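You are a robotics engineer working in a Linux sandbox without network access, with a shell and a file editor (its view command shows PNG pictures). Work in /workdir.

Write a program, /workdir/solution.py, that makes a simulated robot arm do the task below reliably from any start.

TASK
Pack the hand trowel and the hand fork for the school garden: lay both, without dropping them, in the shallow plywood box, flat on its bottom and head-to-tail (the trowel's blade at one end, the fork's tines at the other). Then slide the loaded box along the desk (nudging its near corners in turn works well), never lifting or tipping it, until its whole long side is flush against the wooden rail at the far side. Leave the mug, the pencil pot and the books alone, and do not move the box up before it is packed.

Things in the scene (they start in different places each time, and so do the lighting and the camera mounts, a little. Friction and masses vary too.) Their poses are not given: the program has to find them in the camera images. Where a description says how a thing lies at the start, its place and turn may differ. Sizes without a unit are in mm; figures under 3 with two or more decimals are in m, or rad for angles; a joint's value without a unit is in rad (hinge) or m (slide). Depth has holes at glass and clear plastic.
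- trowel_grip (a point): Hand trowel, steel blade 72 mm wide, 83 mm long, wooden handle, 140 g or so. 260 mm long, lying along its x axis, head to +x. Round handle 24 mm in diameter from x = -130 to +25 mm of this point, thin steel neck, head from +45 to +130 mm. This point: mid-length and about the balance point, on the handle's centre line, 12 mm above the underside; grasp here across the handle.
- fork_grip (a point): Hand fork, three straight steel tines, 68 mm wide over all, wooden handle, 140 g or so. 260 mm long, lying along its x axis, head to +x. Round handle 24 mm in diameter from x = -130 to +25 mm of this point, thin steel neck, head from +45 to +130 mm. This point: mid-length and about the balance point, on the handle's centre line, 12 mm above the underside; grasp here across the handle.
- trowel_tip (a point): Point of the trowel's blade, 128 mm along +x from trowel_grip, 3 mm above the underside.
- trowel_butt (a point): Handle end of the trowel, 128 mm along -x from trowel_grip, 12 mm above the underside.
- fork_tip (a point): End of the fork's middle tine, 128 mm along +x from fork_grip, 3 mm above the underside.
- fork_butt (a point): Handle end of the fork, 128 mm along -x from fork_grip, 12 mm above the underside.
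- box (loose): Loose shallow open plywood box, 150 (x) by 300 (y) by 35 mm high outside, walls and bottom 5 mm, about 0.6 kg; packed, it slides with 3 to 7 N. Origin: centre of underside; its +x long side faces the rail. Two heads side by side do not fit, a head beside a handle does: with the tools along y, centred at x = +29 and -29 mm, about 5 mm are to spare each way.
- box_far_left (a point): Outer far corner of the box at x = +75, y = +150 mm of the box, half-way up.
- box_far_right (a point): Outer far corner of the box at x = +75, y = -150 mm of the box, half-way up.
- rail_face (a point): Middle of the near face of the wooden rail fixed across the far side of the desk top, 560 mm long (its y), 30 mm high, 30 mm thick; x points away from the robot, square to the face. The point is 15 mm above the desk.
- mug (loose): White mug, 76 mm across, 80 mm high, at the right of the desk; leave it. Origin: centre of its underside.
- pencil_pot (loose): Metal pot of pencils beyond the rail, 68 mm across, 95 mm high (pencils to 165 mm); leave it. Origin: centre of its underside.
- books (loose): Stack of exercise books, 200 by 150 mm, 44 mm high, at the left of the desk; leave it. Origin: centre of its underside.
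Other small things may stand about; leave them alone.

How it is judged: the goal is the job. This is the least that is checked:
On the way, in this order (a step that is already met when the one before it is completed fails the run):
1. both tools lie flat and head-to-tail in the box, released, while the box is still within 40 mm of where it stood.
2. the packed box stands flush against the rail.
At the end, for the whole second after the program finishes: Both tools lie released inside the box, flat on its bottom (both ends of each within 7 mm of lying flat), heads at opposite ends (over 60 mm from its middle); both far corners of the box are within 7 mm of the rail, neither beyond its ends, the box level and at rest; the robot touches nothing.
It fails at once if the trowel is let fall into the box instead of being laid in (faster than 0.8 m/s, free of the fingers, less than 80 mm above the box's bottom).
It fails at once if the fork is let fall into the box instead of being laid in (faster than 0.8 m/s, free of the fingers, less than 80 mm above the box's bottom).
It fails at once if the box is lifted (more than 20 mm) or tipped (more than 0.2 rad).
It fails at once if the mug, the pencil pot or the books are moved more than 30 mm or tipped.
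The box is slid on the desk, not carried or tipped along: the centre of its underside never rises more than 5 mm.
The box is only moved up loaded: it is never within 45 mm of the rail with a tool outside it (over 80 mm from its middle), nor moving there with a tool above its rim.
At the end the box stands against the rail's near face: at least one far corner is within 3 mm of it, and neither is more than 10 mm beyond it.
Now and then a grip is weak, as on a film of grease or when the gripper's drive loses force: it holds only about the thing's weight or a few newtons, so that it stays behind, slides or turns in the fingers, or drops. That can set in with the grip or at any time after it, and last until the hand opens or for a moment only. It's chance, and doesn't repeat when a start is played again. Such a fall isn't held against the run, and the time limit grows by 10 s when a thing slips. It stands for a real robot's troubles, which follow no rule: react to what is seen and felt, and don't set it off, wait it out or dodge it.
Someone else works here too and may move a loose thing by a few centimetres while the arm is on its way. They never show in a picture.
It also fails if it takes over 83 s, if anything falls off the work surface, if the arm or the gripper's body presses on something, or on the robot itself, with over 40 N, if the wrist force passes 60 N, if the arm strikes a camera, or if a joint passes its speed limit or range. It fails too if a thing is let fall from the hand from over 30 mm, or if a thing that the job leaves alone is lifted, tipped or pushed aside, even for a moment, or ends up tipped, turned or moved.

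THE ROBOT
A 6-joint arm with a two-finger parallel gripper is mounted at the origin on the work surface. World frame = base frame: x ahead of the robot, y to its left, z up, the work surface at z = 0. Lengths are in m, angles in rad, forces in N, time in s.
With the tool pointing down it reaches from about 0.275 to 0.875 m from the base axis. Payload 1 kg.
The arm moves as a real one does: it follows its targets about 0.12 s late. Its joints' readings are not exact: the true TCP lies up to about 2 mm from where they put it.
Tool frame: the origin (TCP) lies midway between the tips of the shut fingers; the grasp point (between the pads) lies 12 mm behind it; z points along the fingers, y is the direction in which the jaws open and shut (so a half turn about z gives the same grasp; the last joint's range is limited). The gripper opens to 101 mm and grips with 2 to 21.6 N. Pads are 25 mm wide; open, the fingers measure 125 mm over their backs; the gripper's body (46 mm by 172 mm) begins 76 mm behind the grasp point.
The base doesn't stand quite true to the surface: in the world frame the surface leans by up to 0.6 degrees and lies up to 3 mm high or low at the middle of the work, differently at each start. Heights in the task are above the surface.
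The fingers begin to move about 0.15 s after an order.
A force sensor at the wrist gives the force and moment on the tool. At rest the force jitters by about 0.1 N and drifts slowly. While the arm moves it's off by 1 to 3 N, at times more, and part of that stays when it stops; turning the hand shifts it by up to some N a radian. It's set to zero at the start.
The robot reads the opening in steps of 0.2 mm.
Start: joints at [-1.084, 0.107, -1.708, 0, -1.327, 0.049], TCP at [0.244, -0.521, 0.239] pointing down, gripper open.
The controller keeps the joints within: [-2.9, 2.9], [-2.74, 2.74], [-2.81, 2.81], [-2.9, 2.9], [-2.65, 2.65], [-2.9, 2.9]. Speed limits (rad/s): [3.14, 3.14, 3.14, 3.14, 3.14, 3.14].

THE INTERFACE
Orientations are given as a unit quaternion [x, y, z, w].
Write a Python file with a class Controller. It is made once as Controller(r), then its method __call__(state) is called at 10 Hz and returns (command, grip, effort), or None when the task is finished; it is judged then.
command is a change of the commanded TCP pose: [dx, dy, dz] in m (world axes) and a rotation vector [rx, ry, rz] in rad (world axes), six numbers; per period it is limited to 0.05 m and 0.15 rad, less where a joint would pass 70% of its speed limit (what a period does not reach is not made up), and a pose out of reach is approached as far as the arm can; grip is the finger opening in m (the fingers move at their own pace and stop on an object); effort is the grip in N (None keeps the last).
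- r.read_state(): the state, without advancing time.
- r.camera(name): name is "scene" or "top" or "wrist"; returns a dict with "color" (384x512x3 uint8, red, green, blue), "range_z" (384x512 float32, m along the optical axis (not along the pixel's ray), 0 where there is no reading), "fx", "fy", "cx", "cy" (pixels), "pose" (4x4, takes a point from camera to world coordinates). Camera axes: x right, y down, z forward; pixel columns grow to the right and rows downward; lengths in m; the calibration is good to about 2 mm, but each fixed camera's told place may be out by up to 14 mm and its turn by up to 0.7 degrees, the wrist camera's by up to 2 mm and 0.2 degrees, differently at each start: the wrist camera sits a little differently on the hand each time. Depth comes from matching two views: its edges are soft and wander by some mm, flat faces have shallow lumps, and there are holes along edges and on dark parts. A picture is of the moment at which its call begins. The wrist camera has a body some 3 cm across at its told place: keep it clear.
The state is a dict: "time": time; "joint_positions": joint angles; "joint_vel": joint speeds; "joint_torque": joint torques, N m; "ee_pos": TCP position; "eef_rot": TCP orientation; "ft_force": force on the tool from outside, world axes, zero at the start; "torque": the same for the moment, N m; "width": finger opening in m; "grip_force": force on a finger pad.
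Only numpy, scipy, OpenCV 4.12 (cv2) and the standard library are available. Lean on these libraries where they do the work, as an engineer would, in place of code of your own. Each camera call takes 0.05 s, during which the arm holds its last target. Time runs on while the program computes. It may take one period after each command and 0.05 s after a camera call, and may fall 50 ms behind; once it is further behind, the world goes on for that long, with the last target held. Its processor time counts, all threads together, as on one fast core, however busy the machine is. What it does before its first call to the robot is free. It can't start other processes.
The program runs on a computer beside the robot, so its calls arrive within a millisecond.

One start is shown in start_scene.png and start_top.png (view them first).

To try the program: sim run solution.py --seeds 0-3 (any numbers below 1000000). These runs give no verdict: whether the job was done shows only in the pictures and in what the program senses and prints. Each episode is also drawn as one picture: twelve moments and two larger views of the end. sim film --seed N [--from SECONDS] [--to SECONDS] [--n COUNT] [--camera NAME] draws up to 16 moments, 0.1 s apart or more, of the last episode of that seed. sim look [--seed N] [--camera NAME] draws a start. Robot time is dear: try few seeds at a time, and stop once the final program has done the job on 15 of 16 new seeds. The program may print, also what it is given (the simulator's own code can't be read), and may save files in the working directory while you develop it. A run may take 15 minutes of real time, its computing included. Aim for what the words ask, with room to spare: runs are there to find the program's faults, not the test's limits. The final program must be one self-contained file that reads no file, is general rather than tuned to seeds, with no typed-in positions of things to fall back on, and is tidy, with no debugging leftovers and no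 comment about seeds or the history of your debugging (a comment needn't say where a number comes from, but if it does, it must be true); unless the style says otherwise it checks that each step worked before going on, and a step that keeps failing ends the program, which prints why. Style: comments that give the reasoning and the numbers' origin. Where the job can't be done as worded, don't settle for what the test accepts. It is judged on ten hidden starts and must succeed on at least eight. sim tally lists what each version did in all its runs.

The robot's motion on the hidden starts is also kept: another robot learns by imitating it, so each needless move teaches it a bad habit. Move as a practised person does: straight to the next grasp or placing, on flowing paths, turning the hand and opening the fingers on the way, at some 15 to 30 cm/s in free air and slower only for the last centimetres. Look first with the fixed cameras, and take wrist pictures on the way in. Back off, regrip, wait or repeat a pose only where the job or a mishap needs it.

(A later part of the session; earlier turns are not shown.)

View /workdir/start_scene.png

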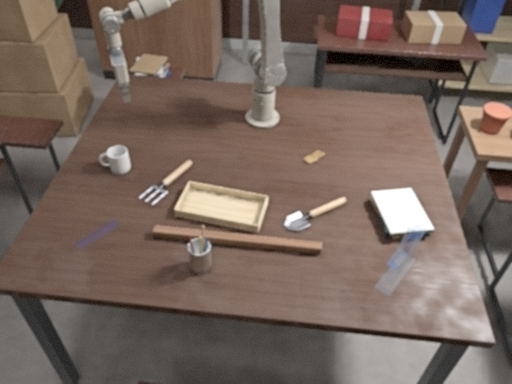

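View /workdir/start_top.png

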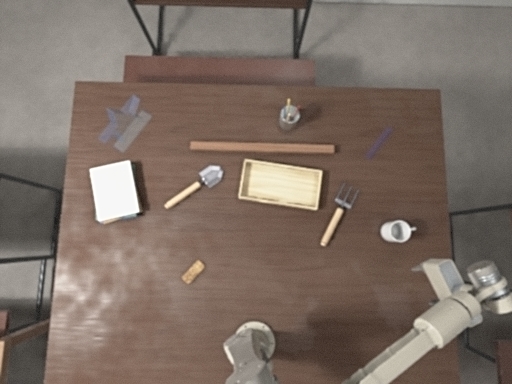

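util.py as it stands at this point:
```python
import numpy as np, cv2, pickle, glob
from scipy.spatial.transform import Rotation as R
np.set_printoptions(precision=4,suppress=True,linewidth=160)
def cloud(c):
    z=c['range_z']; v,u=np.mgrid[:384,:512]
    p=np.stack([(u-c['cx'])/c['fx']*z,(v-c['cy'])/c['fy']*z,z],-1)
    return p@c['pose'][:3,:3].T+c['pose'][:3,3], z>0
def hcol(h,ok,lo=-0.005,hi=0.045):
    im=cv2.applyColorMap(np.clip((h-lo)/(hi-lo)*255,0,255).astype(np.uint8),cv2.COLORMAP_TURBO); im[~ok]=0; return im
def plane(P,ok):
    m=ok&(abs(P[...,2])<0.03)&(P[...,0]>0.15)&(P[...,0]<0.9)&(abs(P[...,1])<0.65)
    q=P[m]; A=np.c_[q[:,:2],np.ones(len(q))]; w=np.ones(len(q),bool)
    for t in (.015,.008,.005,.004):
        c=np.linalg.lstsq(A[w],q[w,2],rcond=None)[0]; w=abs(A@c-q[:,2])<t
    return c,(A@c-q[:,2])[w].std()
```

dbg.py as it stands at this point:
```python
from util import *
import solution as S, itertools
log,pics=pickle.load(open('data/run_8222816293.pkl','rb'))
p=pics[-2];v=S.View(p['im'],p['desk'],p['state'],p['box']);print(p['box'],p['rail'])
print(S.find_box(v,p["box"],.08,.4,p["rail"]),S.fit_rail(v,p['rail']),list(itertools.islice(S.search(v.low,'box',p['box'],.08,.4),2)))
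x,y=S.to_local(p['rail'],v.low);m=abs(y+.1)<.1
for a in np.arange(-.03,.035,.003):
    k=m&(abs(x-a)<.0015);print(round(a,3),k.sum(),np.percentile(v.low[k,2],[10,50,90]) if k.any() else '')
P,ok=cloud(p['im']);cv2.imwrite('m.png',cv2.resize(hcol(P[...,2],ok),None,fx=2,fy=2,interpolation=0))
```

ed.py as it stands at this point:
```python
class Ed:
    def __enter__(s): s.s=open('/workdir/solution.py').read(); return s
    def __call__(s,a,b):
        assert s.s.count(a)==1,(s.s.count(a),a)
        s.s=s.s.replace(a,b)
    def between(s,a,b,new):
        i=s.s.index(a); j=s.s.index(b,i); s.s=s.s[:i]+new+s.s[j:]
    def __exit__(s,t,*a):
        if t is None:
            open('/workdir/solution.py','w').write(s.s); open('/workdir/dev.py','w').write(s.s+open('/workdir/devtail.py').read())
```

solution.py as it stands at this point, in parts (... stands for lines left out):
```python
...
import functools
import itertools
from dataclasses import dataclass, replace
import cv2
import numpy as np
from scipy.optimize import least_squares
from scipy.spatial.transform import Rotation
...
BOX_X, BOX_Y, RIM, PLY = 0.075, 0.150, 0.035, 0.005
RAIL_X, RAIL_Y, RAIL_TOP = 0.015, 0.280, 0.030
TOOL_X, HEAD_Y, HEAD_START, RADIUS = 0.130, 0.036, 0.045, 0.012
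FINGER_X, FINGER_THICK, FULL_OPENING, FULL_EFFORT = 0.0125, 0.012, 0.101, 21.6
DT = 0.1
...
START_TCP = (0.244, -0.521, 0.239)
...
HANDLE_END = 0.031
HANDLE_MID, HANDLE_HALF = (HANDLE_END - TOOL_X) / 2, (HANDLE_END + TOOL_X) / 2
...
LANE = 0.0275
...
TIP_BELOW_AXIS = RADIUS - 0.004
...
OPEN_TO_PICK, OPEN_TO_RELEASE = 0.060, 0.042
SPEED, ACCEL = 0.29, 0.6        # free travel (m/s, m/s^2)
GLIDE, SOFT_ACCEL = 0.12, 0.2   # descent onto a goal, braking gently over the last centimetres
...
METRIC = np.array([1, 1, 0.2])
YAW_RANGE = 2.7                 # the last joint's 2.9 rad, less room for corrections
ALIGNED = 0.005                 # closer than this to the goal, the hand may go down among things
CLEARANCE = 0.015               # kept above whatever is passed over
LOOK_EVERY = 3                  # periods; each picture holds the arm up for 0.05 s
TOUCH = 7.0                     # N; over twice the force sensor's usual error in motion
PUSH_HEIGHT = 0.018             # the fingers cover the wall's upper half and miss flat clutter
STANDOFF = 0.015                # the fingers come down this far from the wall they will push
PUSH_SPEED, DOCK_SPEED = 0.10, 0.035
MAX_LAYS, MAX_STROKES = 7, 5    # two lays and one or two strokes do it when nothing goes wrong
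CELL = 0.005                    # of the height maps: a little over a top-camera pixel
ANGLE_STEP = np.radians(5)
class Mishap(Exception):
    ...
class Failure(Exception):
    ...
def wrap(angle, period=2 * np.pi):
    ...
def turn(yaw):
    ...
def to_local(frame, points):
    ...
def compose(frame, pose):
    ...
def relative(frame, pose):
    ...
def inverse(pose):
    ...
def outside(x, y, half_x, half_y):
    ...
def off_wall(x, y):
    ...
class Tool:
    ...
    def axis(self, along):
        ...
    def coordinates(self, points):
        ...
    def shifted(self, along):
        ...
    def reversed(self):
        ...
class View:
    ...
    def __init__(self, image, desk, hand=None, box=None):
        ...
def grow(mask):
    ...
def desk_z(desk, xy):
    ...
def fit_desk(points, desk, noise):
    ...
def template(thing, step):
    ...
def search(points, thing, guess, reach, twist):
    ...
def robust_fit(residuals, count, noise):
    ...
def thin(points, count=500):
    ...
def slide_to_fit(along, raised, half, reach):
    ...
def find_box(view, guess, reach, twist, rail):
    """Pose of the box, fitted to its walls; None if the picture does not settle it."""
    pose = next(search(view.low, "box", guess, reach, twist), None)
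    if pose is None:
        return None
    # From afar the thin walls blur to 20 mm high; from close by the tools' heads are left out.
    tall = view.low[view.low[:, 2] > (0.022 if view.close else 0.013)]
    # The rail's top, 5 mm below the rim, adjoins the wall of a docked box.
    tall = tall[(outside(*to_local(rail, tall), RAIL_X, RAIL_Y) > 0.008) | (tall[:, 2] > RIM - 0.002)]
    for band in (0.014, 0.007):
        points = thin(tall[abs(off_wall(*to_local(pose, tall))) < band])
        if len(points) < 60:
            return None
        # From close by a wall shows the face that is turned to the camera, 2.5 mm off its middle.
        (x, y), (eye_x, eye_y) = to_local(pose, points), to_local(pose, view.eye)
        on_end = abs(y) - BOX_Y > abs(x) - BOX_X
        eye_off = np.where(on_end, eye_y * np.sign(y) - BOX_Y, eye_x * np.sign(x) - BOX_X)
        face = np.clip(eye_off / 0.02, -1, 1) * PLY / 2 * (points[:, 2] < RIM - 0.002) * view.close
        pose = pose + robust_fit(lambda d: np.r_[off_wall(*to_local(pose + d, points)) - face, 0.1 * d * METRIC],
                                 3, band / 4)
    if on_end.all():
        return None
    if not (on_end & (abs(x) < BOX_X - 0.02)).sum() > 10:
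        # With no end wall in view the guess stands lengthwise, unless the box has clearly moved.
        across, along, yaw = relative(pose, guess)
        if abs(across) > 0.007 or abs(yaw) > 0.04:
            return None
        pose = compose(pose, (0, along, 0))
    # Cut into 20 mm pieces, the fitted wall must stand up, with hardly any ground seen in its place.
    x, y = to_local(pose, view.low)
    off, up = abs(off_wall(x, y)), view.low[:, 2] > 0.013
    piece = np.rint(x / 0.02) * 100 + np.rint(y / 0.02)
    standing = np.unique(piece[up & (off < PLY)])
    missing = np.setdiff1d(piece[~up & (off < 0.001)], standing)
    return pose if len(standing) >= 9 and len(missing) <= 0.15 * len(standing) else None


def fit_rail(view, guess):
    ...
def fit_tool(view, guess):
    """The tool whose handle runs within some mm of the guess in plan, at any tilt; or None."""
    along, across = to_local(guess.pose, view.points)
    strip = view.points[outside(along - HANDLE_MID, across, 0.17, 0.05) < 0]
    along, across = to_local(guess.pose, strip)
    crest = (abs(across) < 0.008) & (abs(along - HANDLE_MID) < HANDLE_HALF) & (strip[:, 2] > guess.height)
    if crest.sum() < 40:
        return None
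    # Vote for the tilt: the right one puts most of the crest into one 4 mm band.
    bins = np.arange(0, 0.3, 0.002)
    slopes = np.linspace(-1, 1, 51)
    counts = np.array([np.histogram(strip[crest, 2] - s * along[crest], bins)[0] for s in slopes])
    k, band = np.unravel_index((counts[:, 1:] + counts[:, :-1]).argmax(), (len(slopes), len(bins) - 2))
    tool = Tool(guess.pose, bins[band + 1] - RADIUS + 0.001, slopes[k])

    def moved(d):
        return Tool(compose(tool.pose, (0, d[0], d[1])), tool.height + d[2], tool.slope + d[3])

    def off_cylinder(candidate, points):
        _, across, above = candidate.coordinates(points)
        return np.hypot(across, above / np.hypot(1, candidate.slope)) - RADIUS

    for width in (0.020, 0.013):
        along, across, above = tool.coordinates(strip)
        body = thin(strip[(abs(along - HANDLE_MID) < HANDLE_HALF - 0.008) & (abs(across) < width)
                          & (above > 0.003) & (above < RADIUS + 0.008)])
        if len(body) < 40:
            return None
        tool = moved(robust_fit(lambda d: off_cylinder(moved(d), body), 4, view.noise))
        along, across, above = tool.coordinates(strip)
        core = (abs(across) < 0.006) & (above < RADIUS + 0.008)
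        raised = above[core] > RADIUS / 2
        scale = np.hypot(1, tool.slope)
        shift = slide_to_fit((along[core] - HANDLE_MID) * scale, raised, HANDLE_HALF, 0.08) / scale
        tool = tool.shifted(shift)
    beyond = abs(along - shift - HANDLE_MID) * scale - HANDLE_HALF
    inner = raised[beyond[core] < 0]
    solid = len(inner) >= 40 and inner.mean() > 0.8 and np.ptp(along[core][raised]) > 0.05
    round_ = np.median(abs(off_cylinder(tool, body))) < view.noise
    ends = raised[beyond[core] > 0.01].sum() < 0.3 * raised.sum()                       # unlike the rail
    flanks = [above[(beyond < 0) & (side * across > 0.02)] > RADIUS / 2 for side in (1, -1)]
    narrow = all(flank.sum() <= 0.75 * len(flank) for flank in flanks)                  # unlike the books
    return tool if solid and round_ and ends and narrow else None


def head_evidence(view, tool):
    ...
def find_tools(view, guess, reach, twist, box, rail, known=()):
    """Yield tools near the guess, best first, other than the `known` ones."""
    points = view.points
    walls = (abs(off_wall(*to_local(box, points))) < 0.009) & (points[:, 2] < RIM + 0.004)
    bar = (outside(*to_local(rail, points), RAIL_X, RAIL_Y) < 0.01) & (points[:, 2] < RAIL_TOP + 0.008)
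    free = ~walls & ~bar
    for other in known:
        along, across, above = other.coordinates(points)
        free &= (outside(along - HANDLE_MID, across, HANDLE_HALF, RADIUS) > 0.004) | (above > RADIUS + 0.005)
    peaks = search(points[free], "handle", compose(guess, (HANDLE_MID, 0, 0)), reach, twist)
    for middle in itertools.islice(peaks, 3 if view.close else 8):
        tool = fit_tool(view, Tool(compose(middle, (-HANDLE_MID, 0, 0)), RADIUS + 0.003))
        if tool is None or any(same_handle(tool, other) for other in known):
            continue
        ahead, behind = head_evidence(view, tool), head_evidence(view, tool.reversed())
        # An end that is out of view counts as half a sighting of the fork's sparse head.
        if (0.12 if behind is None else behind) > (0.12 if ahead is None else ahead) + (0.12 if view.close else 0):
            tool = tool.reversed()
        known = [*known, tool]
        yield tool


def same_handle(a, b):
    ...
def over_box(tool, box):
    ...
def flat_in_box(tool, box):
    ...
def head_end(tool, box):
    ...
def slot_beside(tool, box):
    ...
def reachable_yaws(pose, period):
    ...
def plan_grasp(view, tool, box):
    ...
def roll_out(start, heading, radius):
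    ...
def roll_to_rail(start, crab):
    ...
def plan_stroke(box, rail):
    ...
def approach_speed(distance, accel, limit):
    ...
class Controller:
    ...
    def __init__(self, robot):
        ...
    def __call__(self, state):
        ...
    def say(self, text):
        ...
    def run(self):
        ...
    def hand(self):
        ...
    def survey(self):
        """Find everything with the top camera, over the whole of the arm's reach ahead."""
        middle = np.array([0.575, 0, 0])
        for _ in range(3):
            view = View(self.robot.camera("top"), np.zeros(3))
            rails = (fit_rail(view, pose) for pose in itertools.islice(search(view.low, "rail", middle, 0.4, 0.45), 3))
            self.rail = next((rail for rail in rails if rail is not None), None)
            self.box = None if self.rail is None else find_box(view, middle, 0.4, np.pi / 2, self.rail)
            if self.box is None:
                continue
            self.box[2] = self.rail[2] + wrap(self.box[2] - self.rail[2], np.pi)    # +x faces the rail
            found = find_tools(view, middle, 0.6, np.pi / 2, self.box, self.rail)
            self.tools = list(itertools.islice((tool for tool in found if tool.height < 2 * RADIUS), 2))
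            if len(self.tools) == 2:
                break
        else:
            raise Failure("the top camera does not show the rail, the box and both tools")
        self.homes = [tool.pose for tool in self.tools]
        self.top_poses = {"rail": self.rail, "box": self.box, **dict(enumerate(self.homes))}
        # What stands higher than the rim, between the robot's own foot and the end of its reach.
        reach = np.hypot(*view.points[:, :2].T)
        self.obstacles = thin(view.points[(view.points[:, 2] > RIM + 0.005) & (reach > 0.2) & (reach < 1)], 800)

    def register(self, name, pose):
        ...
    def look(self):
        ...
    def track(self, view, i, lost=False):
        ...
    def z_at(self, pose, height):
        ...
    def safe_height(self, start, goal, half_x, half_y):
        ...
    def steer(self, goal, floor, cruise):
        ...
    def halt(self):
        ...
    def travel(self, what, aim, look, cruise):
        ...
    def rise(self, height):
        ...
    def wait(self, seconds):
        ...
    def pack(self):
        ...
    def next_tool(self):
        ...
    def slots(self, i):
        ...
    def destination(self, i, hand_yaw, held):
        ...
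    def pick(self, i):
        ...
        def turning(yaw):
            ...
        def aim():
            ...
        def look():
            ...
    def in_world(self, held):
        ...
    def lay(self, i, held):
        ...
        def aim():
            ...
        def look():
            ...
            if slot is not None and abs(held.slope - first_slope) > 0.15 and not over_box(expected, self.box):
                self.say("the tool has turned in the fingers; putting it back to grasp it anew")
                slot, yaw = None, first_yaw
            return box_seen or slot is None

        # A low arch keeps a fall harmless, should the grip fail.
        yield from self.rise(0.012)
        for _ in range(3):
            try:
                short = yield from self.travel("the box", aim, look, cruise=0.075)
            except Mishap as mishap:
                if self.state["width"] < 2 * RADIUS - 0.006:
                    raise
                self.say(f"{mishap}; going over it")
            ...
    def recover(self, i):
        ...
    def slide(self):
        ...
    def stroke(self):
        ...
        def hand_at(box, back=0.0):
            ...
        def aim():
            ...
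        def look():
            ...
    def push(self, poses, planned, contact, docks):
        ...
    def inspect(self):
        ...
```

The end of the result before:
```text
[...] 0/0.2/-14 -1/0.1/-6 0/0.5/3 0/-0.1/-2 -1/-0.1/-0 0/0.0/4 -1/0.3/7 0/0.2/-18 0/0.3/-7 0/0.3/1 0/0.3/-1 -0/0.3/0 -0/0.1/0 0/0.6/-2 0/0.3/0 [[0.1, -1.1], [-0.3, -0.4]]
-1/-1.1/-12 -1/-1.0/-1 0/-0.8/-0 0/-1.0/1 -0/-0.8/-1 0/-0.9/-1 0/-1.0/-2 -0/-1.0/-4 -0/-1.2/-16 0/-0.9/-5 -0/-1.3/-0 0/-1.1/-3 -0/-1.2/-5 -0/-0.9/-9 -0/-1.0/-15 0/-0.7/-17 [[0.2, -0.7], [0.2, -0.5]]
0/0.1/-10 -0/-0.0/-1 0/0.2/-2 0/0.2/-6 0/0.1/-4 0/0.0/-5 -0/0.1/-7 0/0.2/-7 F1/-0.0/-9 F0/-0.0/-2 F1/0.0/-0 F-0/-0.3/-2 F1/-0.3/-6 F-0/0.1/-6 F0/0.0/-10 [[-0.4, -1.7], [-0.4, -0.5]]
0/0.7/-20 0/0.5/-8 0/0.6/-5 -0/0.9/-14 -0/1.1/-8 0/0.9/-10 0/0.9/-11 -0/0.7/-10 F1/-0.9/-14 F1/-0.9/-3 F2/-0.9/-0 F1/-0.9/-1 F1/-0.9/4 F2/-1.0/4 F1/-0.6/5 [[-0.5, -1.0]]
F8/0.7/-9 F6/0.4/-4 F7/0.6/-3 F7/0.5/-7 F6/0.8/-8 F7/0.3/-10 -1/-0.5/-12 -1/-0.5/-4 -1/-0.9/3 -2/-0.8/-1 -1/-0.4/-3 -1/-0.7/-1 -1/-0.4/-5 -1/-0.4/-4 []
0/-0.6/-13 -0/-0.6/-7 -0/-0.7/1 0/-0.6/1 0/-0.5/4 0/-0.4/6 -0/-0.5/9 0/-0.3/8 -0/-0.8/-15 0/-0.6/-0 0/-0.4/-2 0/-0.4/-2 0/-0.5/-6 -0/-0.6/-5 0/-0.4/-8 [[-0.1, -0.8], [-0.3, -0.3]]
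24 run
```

```bash
cd /workdir; cat > off2.py <<'E'
from util import *
import solution as S, time
cv2.setNumThreads(1)
class Rb:
    def camera(s,n): return s.c
rb=Rb();C=S.Controller(rb);ims=[]
for f in sorted(glob.glob('data/top_*')):
    rb.c=c=pickle.load(open(f,'rb'));C.survey();v=S.View(c,np.zeros(3))
    im=c['color'][...,::-1].copy();im=cv2.resize(im,None,fx=2,fy=2)
    def px(p):
        p=np.array(p,float);p[2]+=S.desk_z(v.desk,p);q=c['pose'][:3,:3].T@(p-c['pose'][:3,3]);return (int(2*(q[0]/q[2]*c['fx']+c['cx'])+.5),int(2*(q[1]/q[2]*c['fy']+c['cy'])+.5))
    for o,a,b,h in((C.box,.075,.15,.035),(C.rail,.015,.28,.03)):
        cv2.polylines(im,[np.array([px([*S.compose(o,(i*a,j*b,0))[:2],h]) for i,j in((1,1),(1,-1),(-1,-1),(-1,1))])],True,(0,255,0),1)
    for t in C.tools: e=t.axis([-.13,.13]);cv2.arrowedLine(im,px(e[0]),px(e[1]),(0,0,255),2)
    ims.append(cv2.resize(im[200:580,170:860],None,fx=.62,fy=.62,interpolation=cv2.INTER_AREA))
    path,hand,d=S.plan_stroke(C.box,C.rail)
    print(S.relative(C.rail,C.box).round(3),d,S.relative(C.rail,path[-1]).round(3),round(np.hypot(*S.compose(path[0],hand)[:2])-.015,3),[(round(S.head_evidence(v,t),2),round(S.head_evidence(v,t.reversed()) or 0,2)) for t in C.tools])
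cv2.imwrite('m.png',np.vstack([np.hstack(ims[i:i+4]) for i in range(0,24,4)]))
E
python3 off2.py | sed 's/np.float64//g'; python3 -c "
from util import *
import solution as S
for f in sorted(glob.glob('data/top_*'))[:6]:
    v=S.View(pickle.load(open(f,'rb')),np.zeros(3));p=v.points;m=(np.hypot(p[:,0]-.27,p[:,1]-.22)<.09)&(v.color[:,0]>160)&(v.color[:,2]<130);print(m.sum(),p[m].mean(0),np.percentile(p[m,2],[50,90]))
"
```

View /workdir/m.png

```text
[-0.154 -0.104  0.015] True [-0.09  -0.097  0.   ] 0.432 [((0.18), 0), ((0.83), 0)]
[-0.187 -0.073 -0.218] True [-0.091 -0.079  0.   ] 0.383 [((0.94), 0), ((0.41), 0)]
[-0.146 -0.012  0.185] True [-0.09  -0.008  0.   ] 0.35 [((0.5), 0), ((0.89), 0)]
[-0.176 -0.035  0.265] True [-0.091 -0.025  0.   ] 0.438 [((0.82), 0), ((0.55), 0)]
[-0.195  0.002 -0.392] True [-0.092 -0.017  0.   ] 0.332 [((0.62), 0), ((0.41), 0)]
[-0.285 -0.043  0.307] True [-0.09  -0.031  0.   ] 0.325 [((0.35), 0), ((0.78), 0)]
[-0.187  0.001 -0.224] True [-0.092 -0.006  0.   ] 0.37 [((0.6), 0), ((0.42), 0)]
[-0.207 -0.09  -0.27 ] True [-0.091 -0.1    0.   ] 0.344 [((0.44), 0), ((0.85), 0)]
[-0.187 -0.018  0.127] True [-0.091 -0.016  0.   ] 0.32 [((0.44), 0), ((0.9), 0)]
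[-0.139  0.122 -0.103] True [-0.091  0.108  0.   ] 0.388 [((0.25), 0), ((0.73), 0)]
[-0.286 -0.061 -0.304] True [-0.091 -0.073  0.   ] 0.324 [((0.92), 0), ((0.46), 0)]
[-0.253  0.068 -0.404] True [-0.092  0.047  0.   ] 0.348 [((0.88), 0), ((0.27), 0)]
78 [0.249  0.2506 0.0089] [0.0089 0.0127]
111 [0.2465 0.2272 0.0077] [0.0082 0.0117]
142 [0.2389 0.2232 0.0077] [0.0073 0.0127]
76 [0.2406 0.2398 0.005 ] [0.0048 0.0103]
100 [0.2298 0.2535 0.0071] [0.0074 0.0118]
169 [0.2326 0.2325 0.0047] [0.0051 0.008 ]
Traceback (most recent call last):
  File "/workdir/off2.py", line 8, in <module>
    rb.c=c=pickle.load(open(f,'rb'));C.survey();v=S.View(c,np.zeros(3))
                                     ~~~~~~~~^^
  File "/workdir/solution.py", line 562, in survey
    raise Failure("the top camera does not show the rail, the box and both tools")
solution.Failure: the top camera does not show the rail, the box and both tools
```

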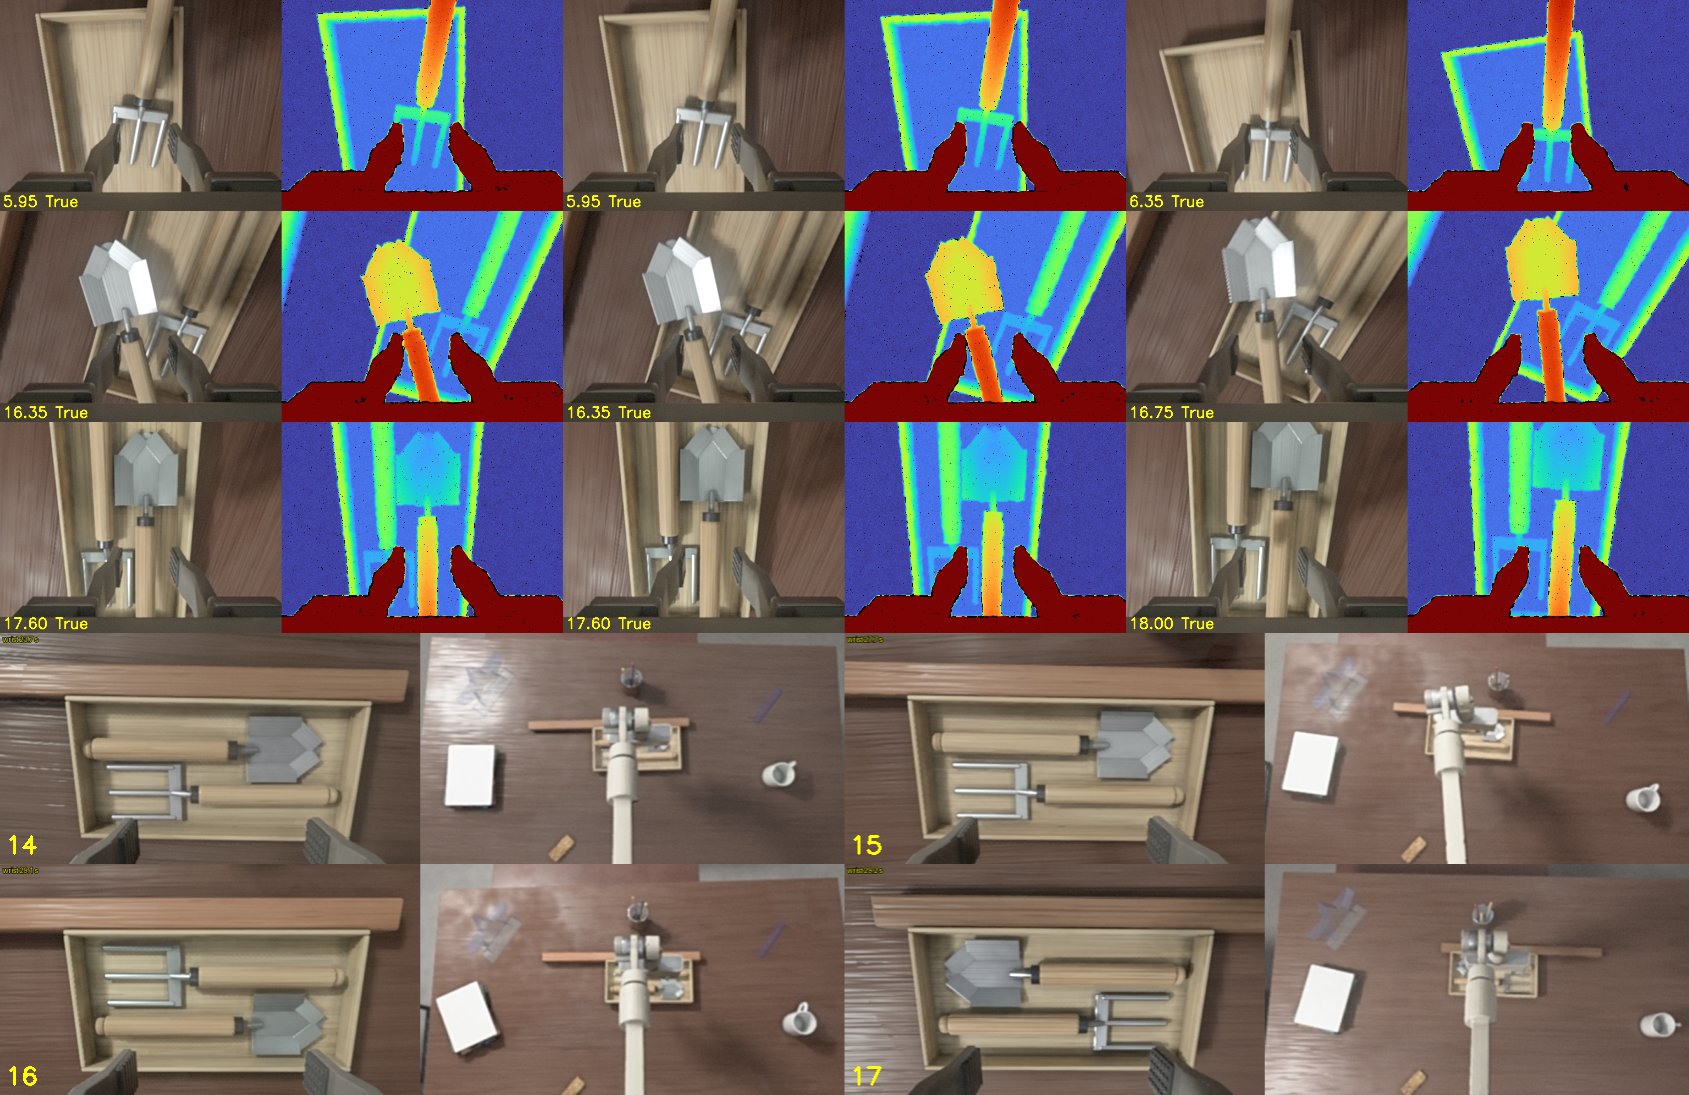

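```bash
cd /workdir; cat > dbg.py <<'E'
from util import *
import itertools,types
src=open('solution.py').read()
src=src.replace("    return tool if solid and round_","    print('   fit',tool.pose.round(2),round(tool.height,3),'inner',len(inner),inner.mean().round(2),'round',np.median(abs(off_cylinder(tool, body))).round(4),'ends',(raised[beyond[core] > 0.01].sum()/raised.sum()).round(2),'flank',[f.mean().round(2) for f in flanks],solid and round_ and ends and narrow)\n    return tool if solid and round_")
src=src.replace("    return pose if len(standing)","    print('box',len(standing),len(missing))\n    return pose if len(standing)")
import sys;S=types.ModuleType('S');sys.modules['S']=S;exec(src,S.__dict__)
mid=np.array([.575,0,0])
for f in sorted(glob.glob('data/top_*')):
    v=S.View(pickle.load(open(f,'rb')),np.zeros(3))
    rail=S.fit_rail(v,next(S.search(v.low,'rail',mid,.4,.45)))
    if rail is None: print('NO RAIL',f);continue
    box=S.find_box(v,mid,.4,np.pi/2,rail)
    if box is None: print('NO BOX',f);continue
    T=list(itertools.islice(S.find_tools(v,mid,.6,np.pi/2,box,rail),2))
    if len(T)<2: print('TOOLS',f)
E
python3 dbg.py 2>&1| sed 's/np.float64//g'
```

```text
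<string>:350: RuntimeWarning: Mean of empty slice.
numpy/_core/_methods.py:144: RuntimeWarning: invalid value encountered in scalar divide
  ret = ret.dtype.type(ret / rcount)
box 69 0
   fit [ 0.5   0.24 -0.09] 0.012 inner 142 0.86 round 0.0016 ends 0.0 flank [(0.0), (0.0)] True
   fit [ 0.5  -0.41  0.09] 0.01 inner 130 0.92 round 0.0014 ends 0.0 flank [(0.0), (0.0)] True
box 78 1
   fit [0.46 0.32 0.05] 0.009 inner 133 0.85 round 0.0016 ends 0.01 flank [(0.0), (0.0)] True
   fit [ 0.5  -0.28 -0.05] 0.011 inner 124 0.86 round 0.0019 ends 0.0 flank [(0.0), (0.0)] True
box 77 0
   fit [0.49 0.28 0.51] 0.01 inner 140 0.94 round 0.0014 ends 0.0 flank [(0.0), (0.0)] True
   fit [ 0.44 -0.35 -0.52] 0.009 inner 133 0.97 round 0.0017 ends 0.0 flank [(0.0), (0.0)] True
box 80 0
   fit [ 0.43  0.22 -0.78] 0.01 inner 142 0.94 round 0.0015 ends 0.0 flank [(0.0), (0.0)] True
   fit [ 0.5  -0.37  0.19] 0.009 inner 141 0.93 round 0.0018 ends 0.0 flank [(0.0), (0.0)] True
box 81 0
   fit [ 0.43 -0.28  0.11] 0.011 inner 129 0.91 round 0.0016 ends 0.0 flank [(0.0), (0.0)] True
   fit [0.93 0.07 0.04] -0.013 inner 61 0.67 round 0.0023 ends 0.25 flank [(0.25), (0.42)] False
   fit [ 0.55 -0.66 -0.77] -0.028 inner 78 0.29 round 0.0023 ends 0.32 flank [(0.41), (0.58)] False
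   fit [ 0.49  0.41 -0.03] 0.008 inner 136 0.91 round 0.0015 ends 0.0 flank [(0.03), (0.0)] True
box 76 0
   fit [ 0.55  0.19 -0.17] 0.012 inner 126 0.87 round 0.0017 ends 0.0 flank [(0.0), (0.0)] True
   fit [ 0.54 -0.67 -1.53] 0.055 inner 94 0.14 round 0.0014 ends 0.11 flank [(0.0), (0.2)] False
   fit [ 0.41 -0.3   0.11] 0.009 inner 136 0.88 round 0.0016 ends 0.0 flank [(0.0), (0.0)] True
box 79 0
   fit [ 0.44  0.39 -0.06] 0.012 inner 149 0.83 round 0.0014 ends 0.0 flank [(0.0), (0.0)] True
   fit [ 0.47 -0.4  -0.7 ] 0.01 inner 129 0.95 round 0.0015 ends 0.0 flank [(0.0), (0.0)] True
box 78 0
   fit [ 0.54 -0.59 -0.98] 0.029 inner 81 0.12 round 0.0017 ends 0.0 flank [(0.0), (0.08)] False
   fit [ 0.49 -0.31 -0.12] 0.009 inner 118 0.92 round 0.0014 ends 0.0 flank [(0.05), (0.0)] True
   fit [ 0.42  0.25 -0.37] 0.009 inner 136 0.88 round 0.0015 ends 0.0 flank [(0.0), (0.0)] True
box 75 0
   fit [ 0.45 -0.41 -0.45] 0.009 inner 139 0.91 round 0.0017 ends 0.0 flank [(0.0), (0.0)] True
   fit [0.51 0.29 0.45] 0.009 inner 129 0.92 round 0.0015 ends 0.0 flank [(0.0), (0.0)] True
box 74 0
   fit [0.43 0.34 0.26] 0.01 inner 139 0.94 round 0.0016 ends 0.0 flank [(0.0), (0.0)] True
   fit [ 0.52 -0.35 -0.04] 0.007 inner 135 0.93 round 0.0013 ends 0.0 flank [(0.0), (0.0)] True
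box 81 0
   fit [0.48 0.39 0.02] 0.009 inner 154 0.87 round 0.0014 ends 0.0 flank [(0.0), (0.0)] True
   fit [ 0.47 -0.4  -0.56] 0.01 inner 141 0.91 round 0.0013 ends 0.0 flank [(0.03), (0.0)] True
box 82 0
   fit [0.6  0.26 0.37] 0.009 inner 122 0.88 round 0.0018 ends 0.0 flank [(0.0), (0.0)] True
   fit [ 0.51 -0.55  0.75] 0.045 inner 155 0.25 round 0.0023 ends 0.0 flank [(0.03), (0.0)] False
   fit [ 0.52 -0.31 -0.17] 0.007 inner 125 0.93 round 0.0015 ends 0.03 flank [(0.0), (0.0)] True
box 82 0
   fit [ 0.57  0.29 -0.04] 0.011 inner 154 0.68 round 0.0015 ends 0.0 flank [(0.0), (0.0)] False
   fit [ 0.5  -0.33  0.14] 0.011 inner 129 0.92 round 0.0016 ends 0.0 flank [(0.0), (0.0)] True
   fit [ 0.58 -0.6  -0.62] -0.014 inner 74 0.92 round 0.0021 ends 0.12 flank [(0.35), (0.66)] False
   fit [ 0.03 -0.01  0.44] 0.012 inner 105 0.28 round 0.0025 ends 0.0 flank [(nan), (0.0)] False
TOOLS data/top_8672945627.pkl
box 81 0
   fit [ 0.53 -0.29 -0.04] 0.007 inner 134 0.67 round 0.0014 ends 0.03 flank [(0.0), (0.0)] False
   fit [ 0.51  0.4  -0.62] 0.011 inner 126 0.9 round 0.0014 ends 0.0 flank [(0.0), (0.0)] True
   fit [ 0.92  0.02 -0.51] 0.106 inner 61 0.28 round 0.0021 ends 0.27 flank [(0.0), (0.22)] False
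   fit [0.95 0.09 0.21] -0.014 inner 44 0.5 round 0.0025 ends 0.32 flank [(0.26), (0.61)] False
TOOLS data/top_8673167154.pkl
box 77 0
   fit [ 0.45 -0.36  0.39] 0.009 inner 134 0.95 round 0.0015 ends 0.0 flank [(0.0), (0.0)] True
   fit [0.48 0.3  0.49] 0.01 inner 138 0.85 round 0.0017 ends 0.01 flank [(0.0), (0.0)] True
box 80 0
   fit [ 0.46 -0.39 -0.3 ] 0.011 inner 149 0.89 round 0.0015 ends 0.0 flank [(0.0), (0.0)] True
   fit [ 0.42  0.3  -0.53] 0.009 inner 140 0.89 round 0.0015 ends 0.0 flank [(0.0), (0.0)] True
box 81 0
   fit [ 0.45 -0.38 -0.39] 0.011 inner 134 0.93 round 0.0016 ends 0.0 flank [(0.0), (0.0)] True
   fit [0.47 0.26 0.13] 0.009 inner 140 0.94 round 0.0016 ends 0.01 flank [(0.0), (0.0)] True
box 78 0
   fit [ 0.5  -0.29  0.3 ] 0.01 inner 136 0.9 round 0.0016 ends 0.01 flank [(0.0), (0.0)] True
   fit [ 0.47  0.31 -0.12] 0.009 inner 138 0.91 round 0.0012 ends 0.0 flank [(0.0), (0.0)] True
box 81 0
   fit [ 0.44 -0.38 -0.41] 0.009 inner 138 0.94 round 0.0015 ends 0.0 flank [(0.0), (0.0)] True
   fit [ 0.47 -0.64 -1.45] 0.03 inner 107 0.18 round 0.0016 ends 0.0 flank [(0.0), (0.14)] False
   fit [ 0.51  0.42 -0.45] 0.01 inner 136 0.89 round 0.0016 ends 0.0 flank [(0.01), (0.0)] True
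box 76 0
   fit [ 0.47 -0.28  0.1 ] 0.011 inner 126 0.9 round 0.0014 ends 0.0 flank [(0.0), (0.0)] True
   fit [ 0.62 -0.66 -0.92] -0.014 inner 58 0.64 round 0.0026 ends 0.29 flank [(0.31), (0.5)] False
   fit [0.49 0.39 0.12] 0.012 inner 138 0.78 round 0.0018 ends 0.0 flank [(0.0), (0.0)] False
   fit [0.09 0.02 0.68] -0.007 inner 97 0.78 round 0.0024 ends 0.0 flank [(0.59), (0.2)] False
   fit [ 0.5  -0.67 -1.46] -0.014 inner 61 0.8 round 0.0024 ends 0.0 flank [(0.6), (0.34)] False
TOOLS data/top_8679612930.pkl
box 82 0
   fit [ 0.46 -0.32 -0.59] 0.011 inner 140 0.84 round 0.0017 ends 0.0 flank [(0.0), (0.0)] True
   fit [ 0.54 -0.66 -1.38] 0.065 inner 100 0.26 round 0.0016 ends 0.0 flank [(0.0), (0.13)] False
   fit [ 0.46  0.29 -0.3 ] 0.008 inner 135 0.96 round 0.0016 ends 0.01 flank [(0.0), (0.0)] True
box 76 0
   fit [0.44 0.4  0.7 ] 0.012 inner 146 0.93 round 0.0016 ends 0.0 flank [(0.0), (0.0)] True
   fit [ 0.4  -0.26  0.76] 0.008 inner 149 0.84 round 0.0018 ends 0.01 flank [(0.0), (0.0)] True
box 80 0
   fit [ 0.43 -0.32  0.15] 0.009 inner 131 0.94 round 0.0014 ends 0.0 flank [(0.0), (0.0)] True
   fit [ 0.96  0.09 -0.05] -0.01 inner 65 0.48 round 0.0021 ends 0.3 flank [(0.26), (0.36)] False
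   fit [ 0.42  0.23 -0.63] 0.009 inner 146 0.93 round 0.0015 ends 0.0 flank [(0.0), (0.0)] True
box 77 0
   fit [ 0.39  0.28 -0.51] 0.01 inner 151 0.87 round 0.0016 ends 0.01 flank [(0.0), (0.0)] True
   fit [ 0.48 -0.38  0.3 ] 0.009 inner 139 0.96 round 0.0015 ends 0.0 flank [(0.0), (0.0)] True
```

```bash
cd /workdir; python3 - <<'E'
from ed import Ed
with Ed() as rep:
    rep("        raised = above[core] > RADIUS / 2\n","        raised = above[core] > 0.009 - 3 * view.noise       # over the neck's top, which is at +2 mm\n")
    rep("inner.mean() > 0.8 and","inner.mean() > 0.75 and")
    rep("body))) < view.noise\n","body))) < 1.25 * view.noise\n")
    rep("3 if view.close else 8","3 if view.close else 12")
    rep('''            self.tools = list(itertools.islice((tool for tool in found if tool.height < 2 * RADIUS), 2))
''','''            lying = (tool for tool in found if abs(tool.height - RADIUS) < 0.009 and head_evidence(view, tool))
            self.tools = list(itertools.islice(lying, 2))
''')
    rep('''        for _ in range(3):
            view = View(self.robot.camera("top")''','''        for _ in range(5):
            view = View(self.robot.camera("top")''')
E
python3 dbg.py 2>&1| sed 's/np.float64//g' | grep -e True -e TOOLS | awk '{print}' | sed 's/.*inner//' | sort -k2 -n | head -5;  python3 off2.py | sed 's/np.float64//g'
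```

View /workdir/m.png

```text
TOOLS data/top_8673167154.pkl
 156 0.83 round 0.0016 ends 0.0 flank [(0.0), (0.0)] True
 138 0.86 round 0.0018 ends 0.0 flank [(0.0), (0.0)] True
 151 0.89 round 0.0014 ends 0.0 flank [(0.0), (0.0)] True
 142 0.92 round 0.0016 ends 0.0 flank [(0.0), (0.0)] True
[-0.154 -0.104  0.015] True [-0.09  -0.097  0.   ] 0.432 [((0.18), 0), ((0.78), 0)]
[-0.187 -0.073 -0.218] True [-0.091 -0.079  0.   ] 0.383 [((0.89), 0), ((0.44), 0)]
[-0.146 -0.012  0.185] True [-0.09  -0.008  0.   ] 0.35 [((0.5), 0), ((0.89), 0)]
[-0.176 -0.035  0.265] True [-0.091 -0.025  0.   ] 0.438 [((0.82), 0), ((0.56), 0)]
[-0.195  0.002 -0.392] True [-0.092 -0.017  0.   ] 0.332 [((0.58), 0), ((0.41), 0)]
[-0.285 -0.043  0.307] True [-0.09  -0.031  0.   ] 0.325 [((0.31), 0), ((0.81), 0)]
[-0.187  0.001 -0.224] True [-0.092 -0.006  0.   ] 0.37 [((0.64), 0), ((0.43), 0)]
[-0.207 -0.09  -0.27 ] True [-0.091 -0.1    0.   ] 0.344 [((0.45), 0), ((0.86), 0)]
[-0.187 -0.018  0.127] True [-0.091 -0.016  0.   ] 0.32 [((0.44), 0), ((0.88), 0)]
[-0.139  0.122 -0.103] True [-0.091  0.108  0.   ] 0.388 [((0.25), 0), ((0.73), 0)]
[-0.286 -0.061 -0.304] True [-0.091 -0.073  0.   ] 0.324 [((0.92), 0), ((0.45), 0)]
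[-0.253  0.068 -0.404] True [-0.092  0.047  0.   ] 0.348 [((0.87), 0), ((0.27), 0)]
[-0.209  0.107 -0.23 ] True [-0.092  0.1    0.   ] 0.391 [((0.28), 0), ((0.66), 0)]
Traceback (most recent call last):
  File "/workdir/off2.py", line 8, in <module>
    rb.c=c=pickle.load(open(f,'rb'));C.survey();v=S.View(c,np.zeros(3))
                                     ~~~~~~~~^^
  File "/workdir/solution.py", line 563, in survey
    raise Failure("the top camera does not show the rail, the box and both tools")
solution.Failure: the top camera does not show the rail, the box and both tools
```

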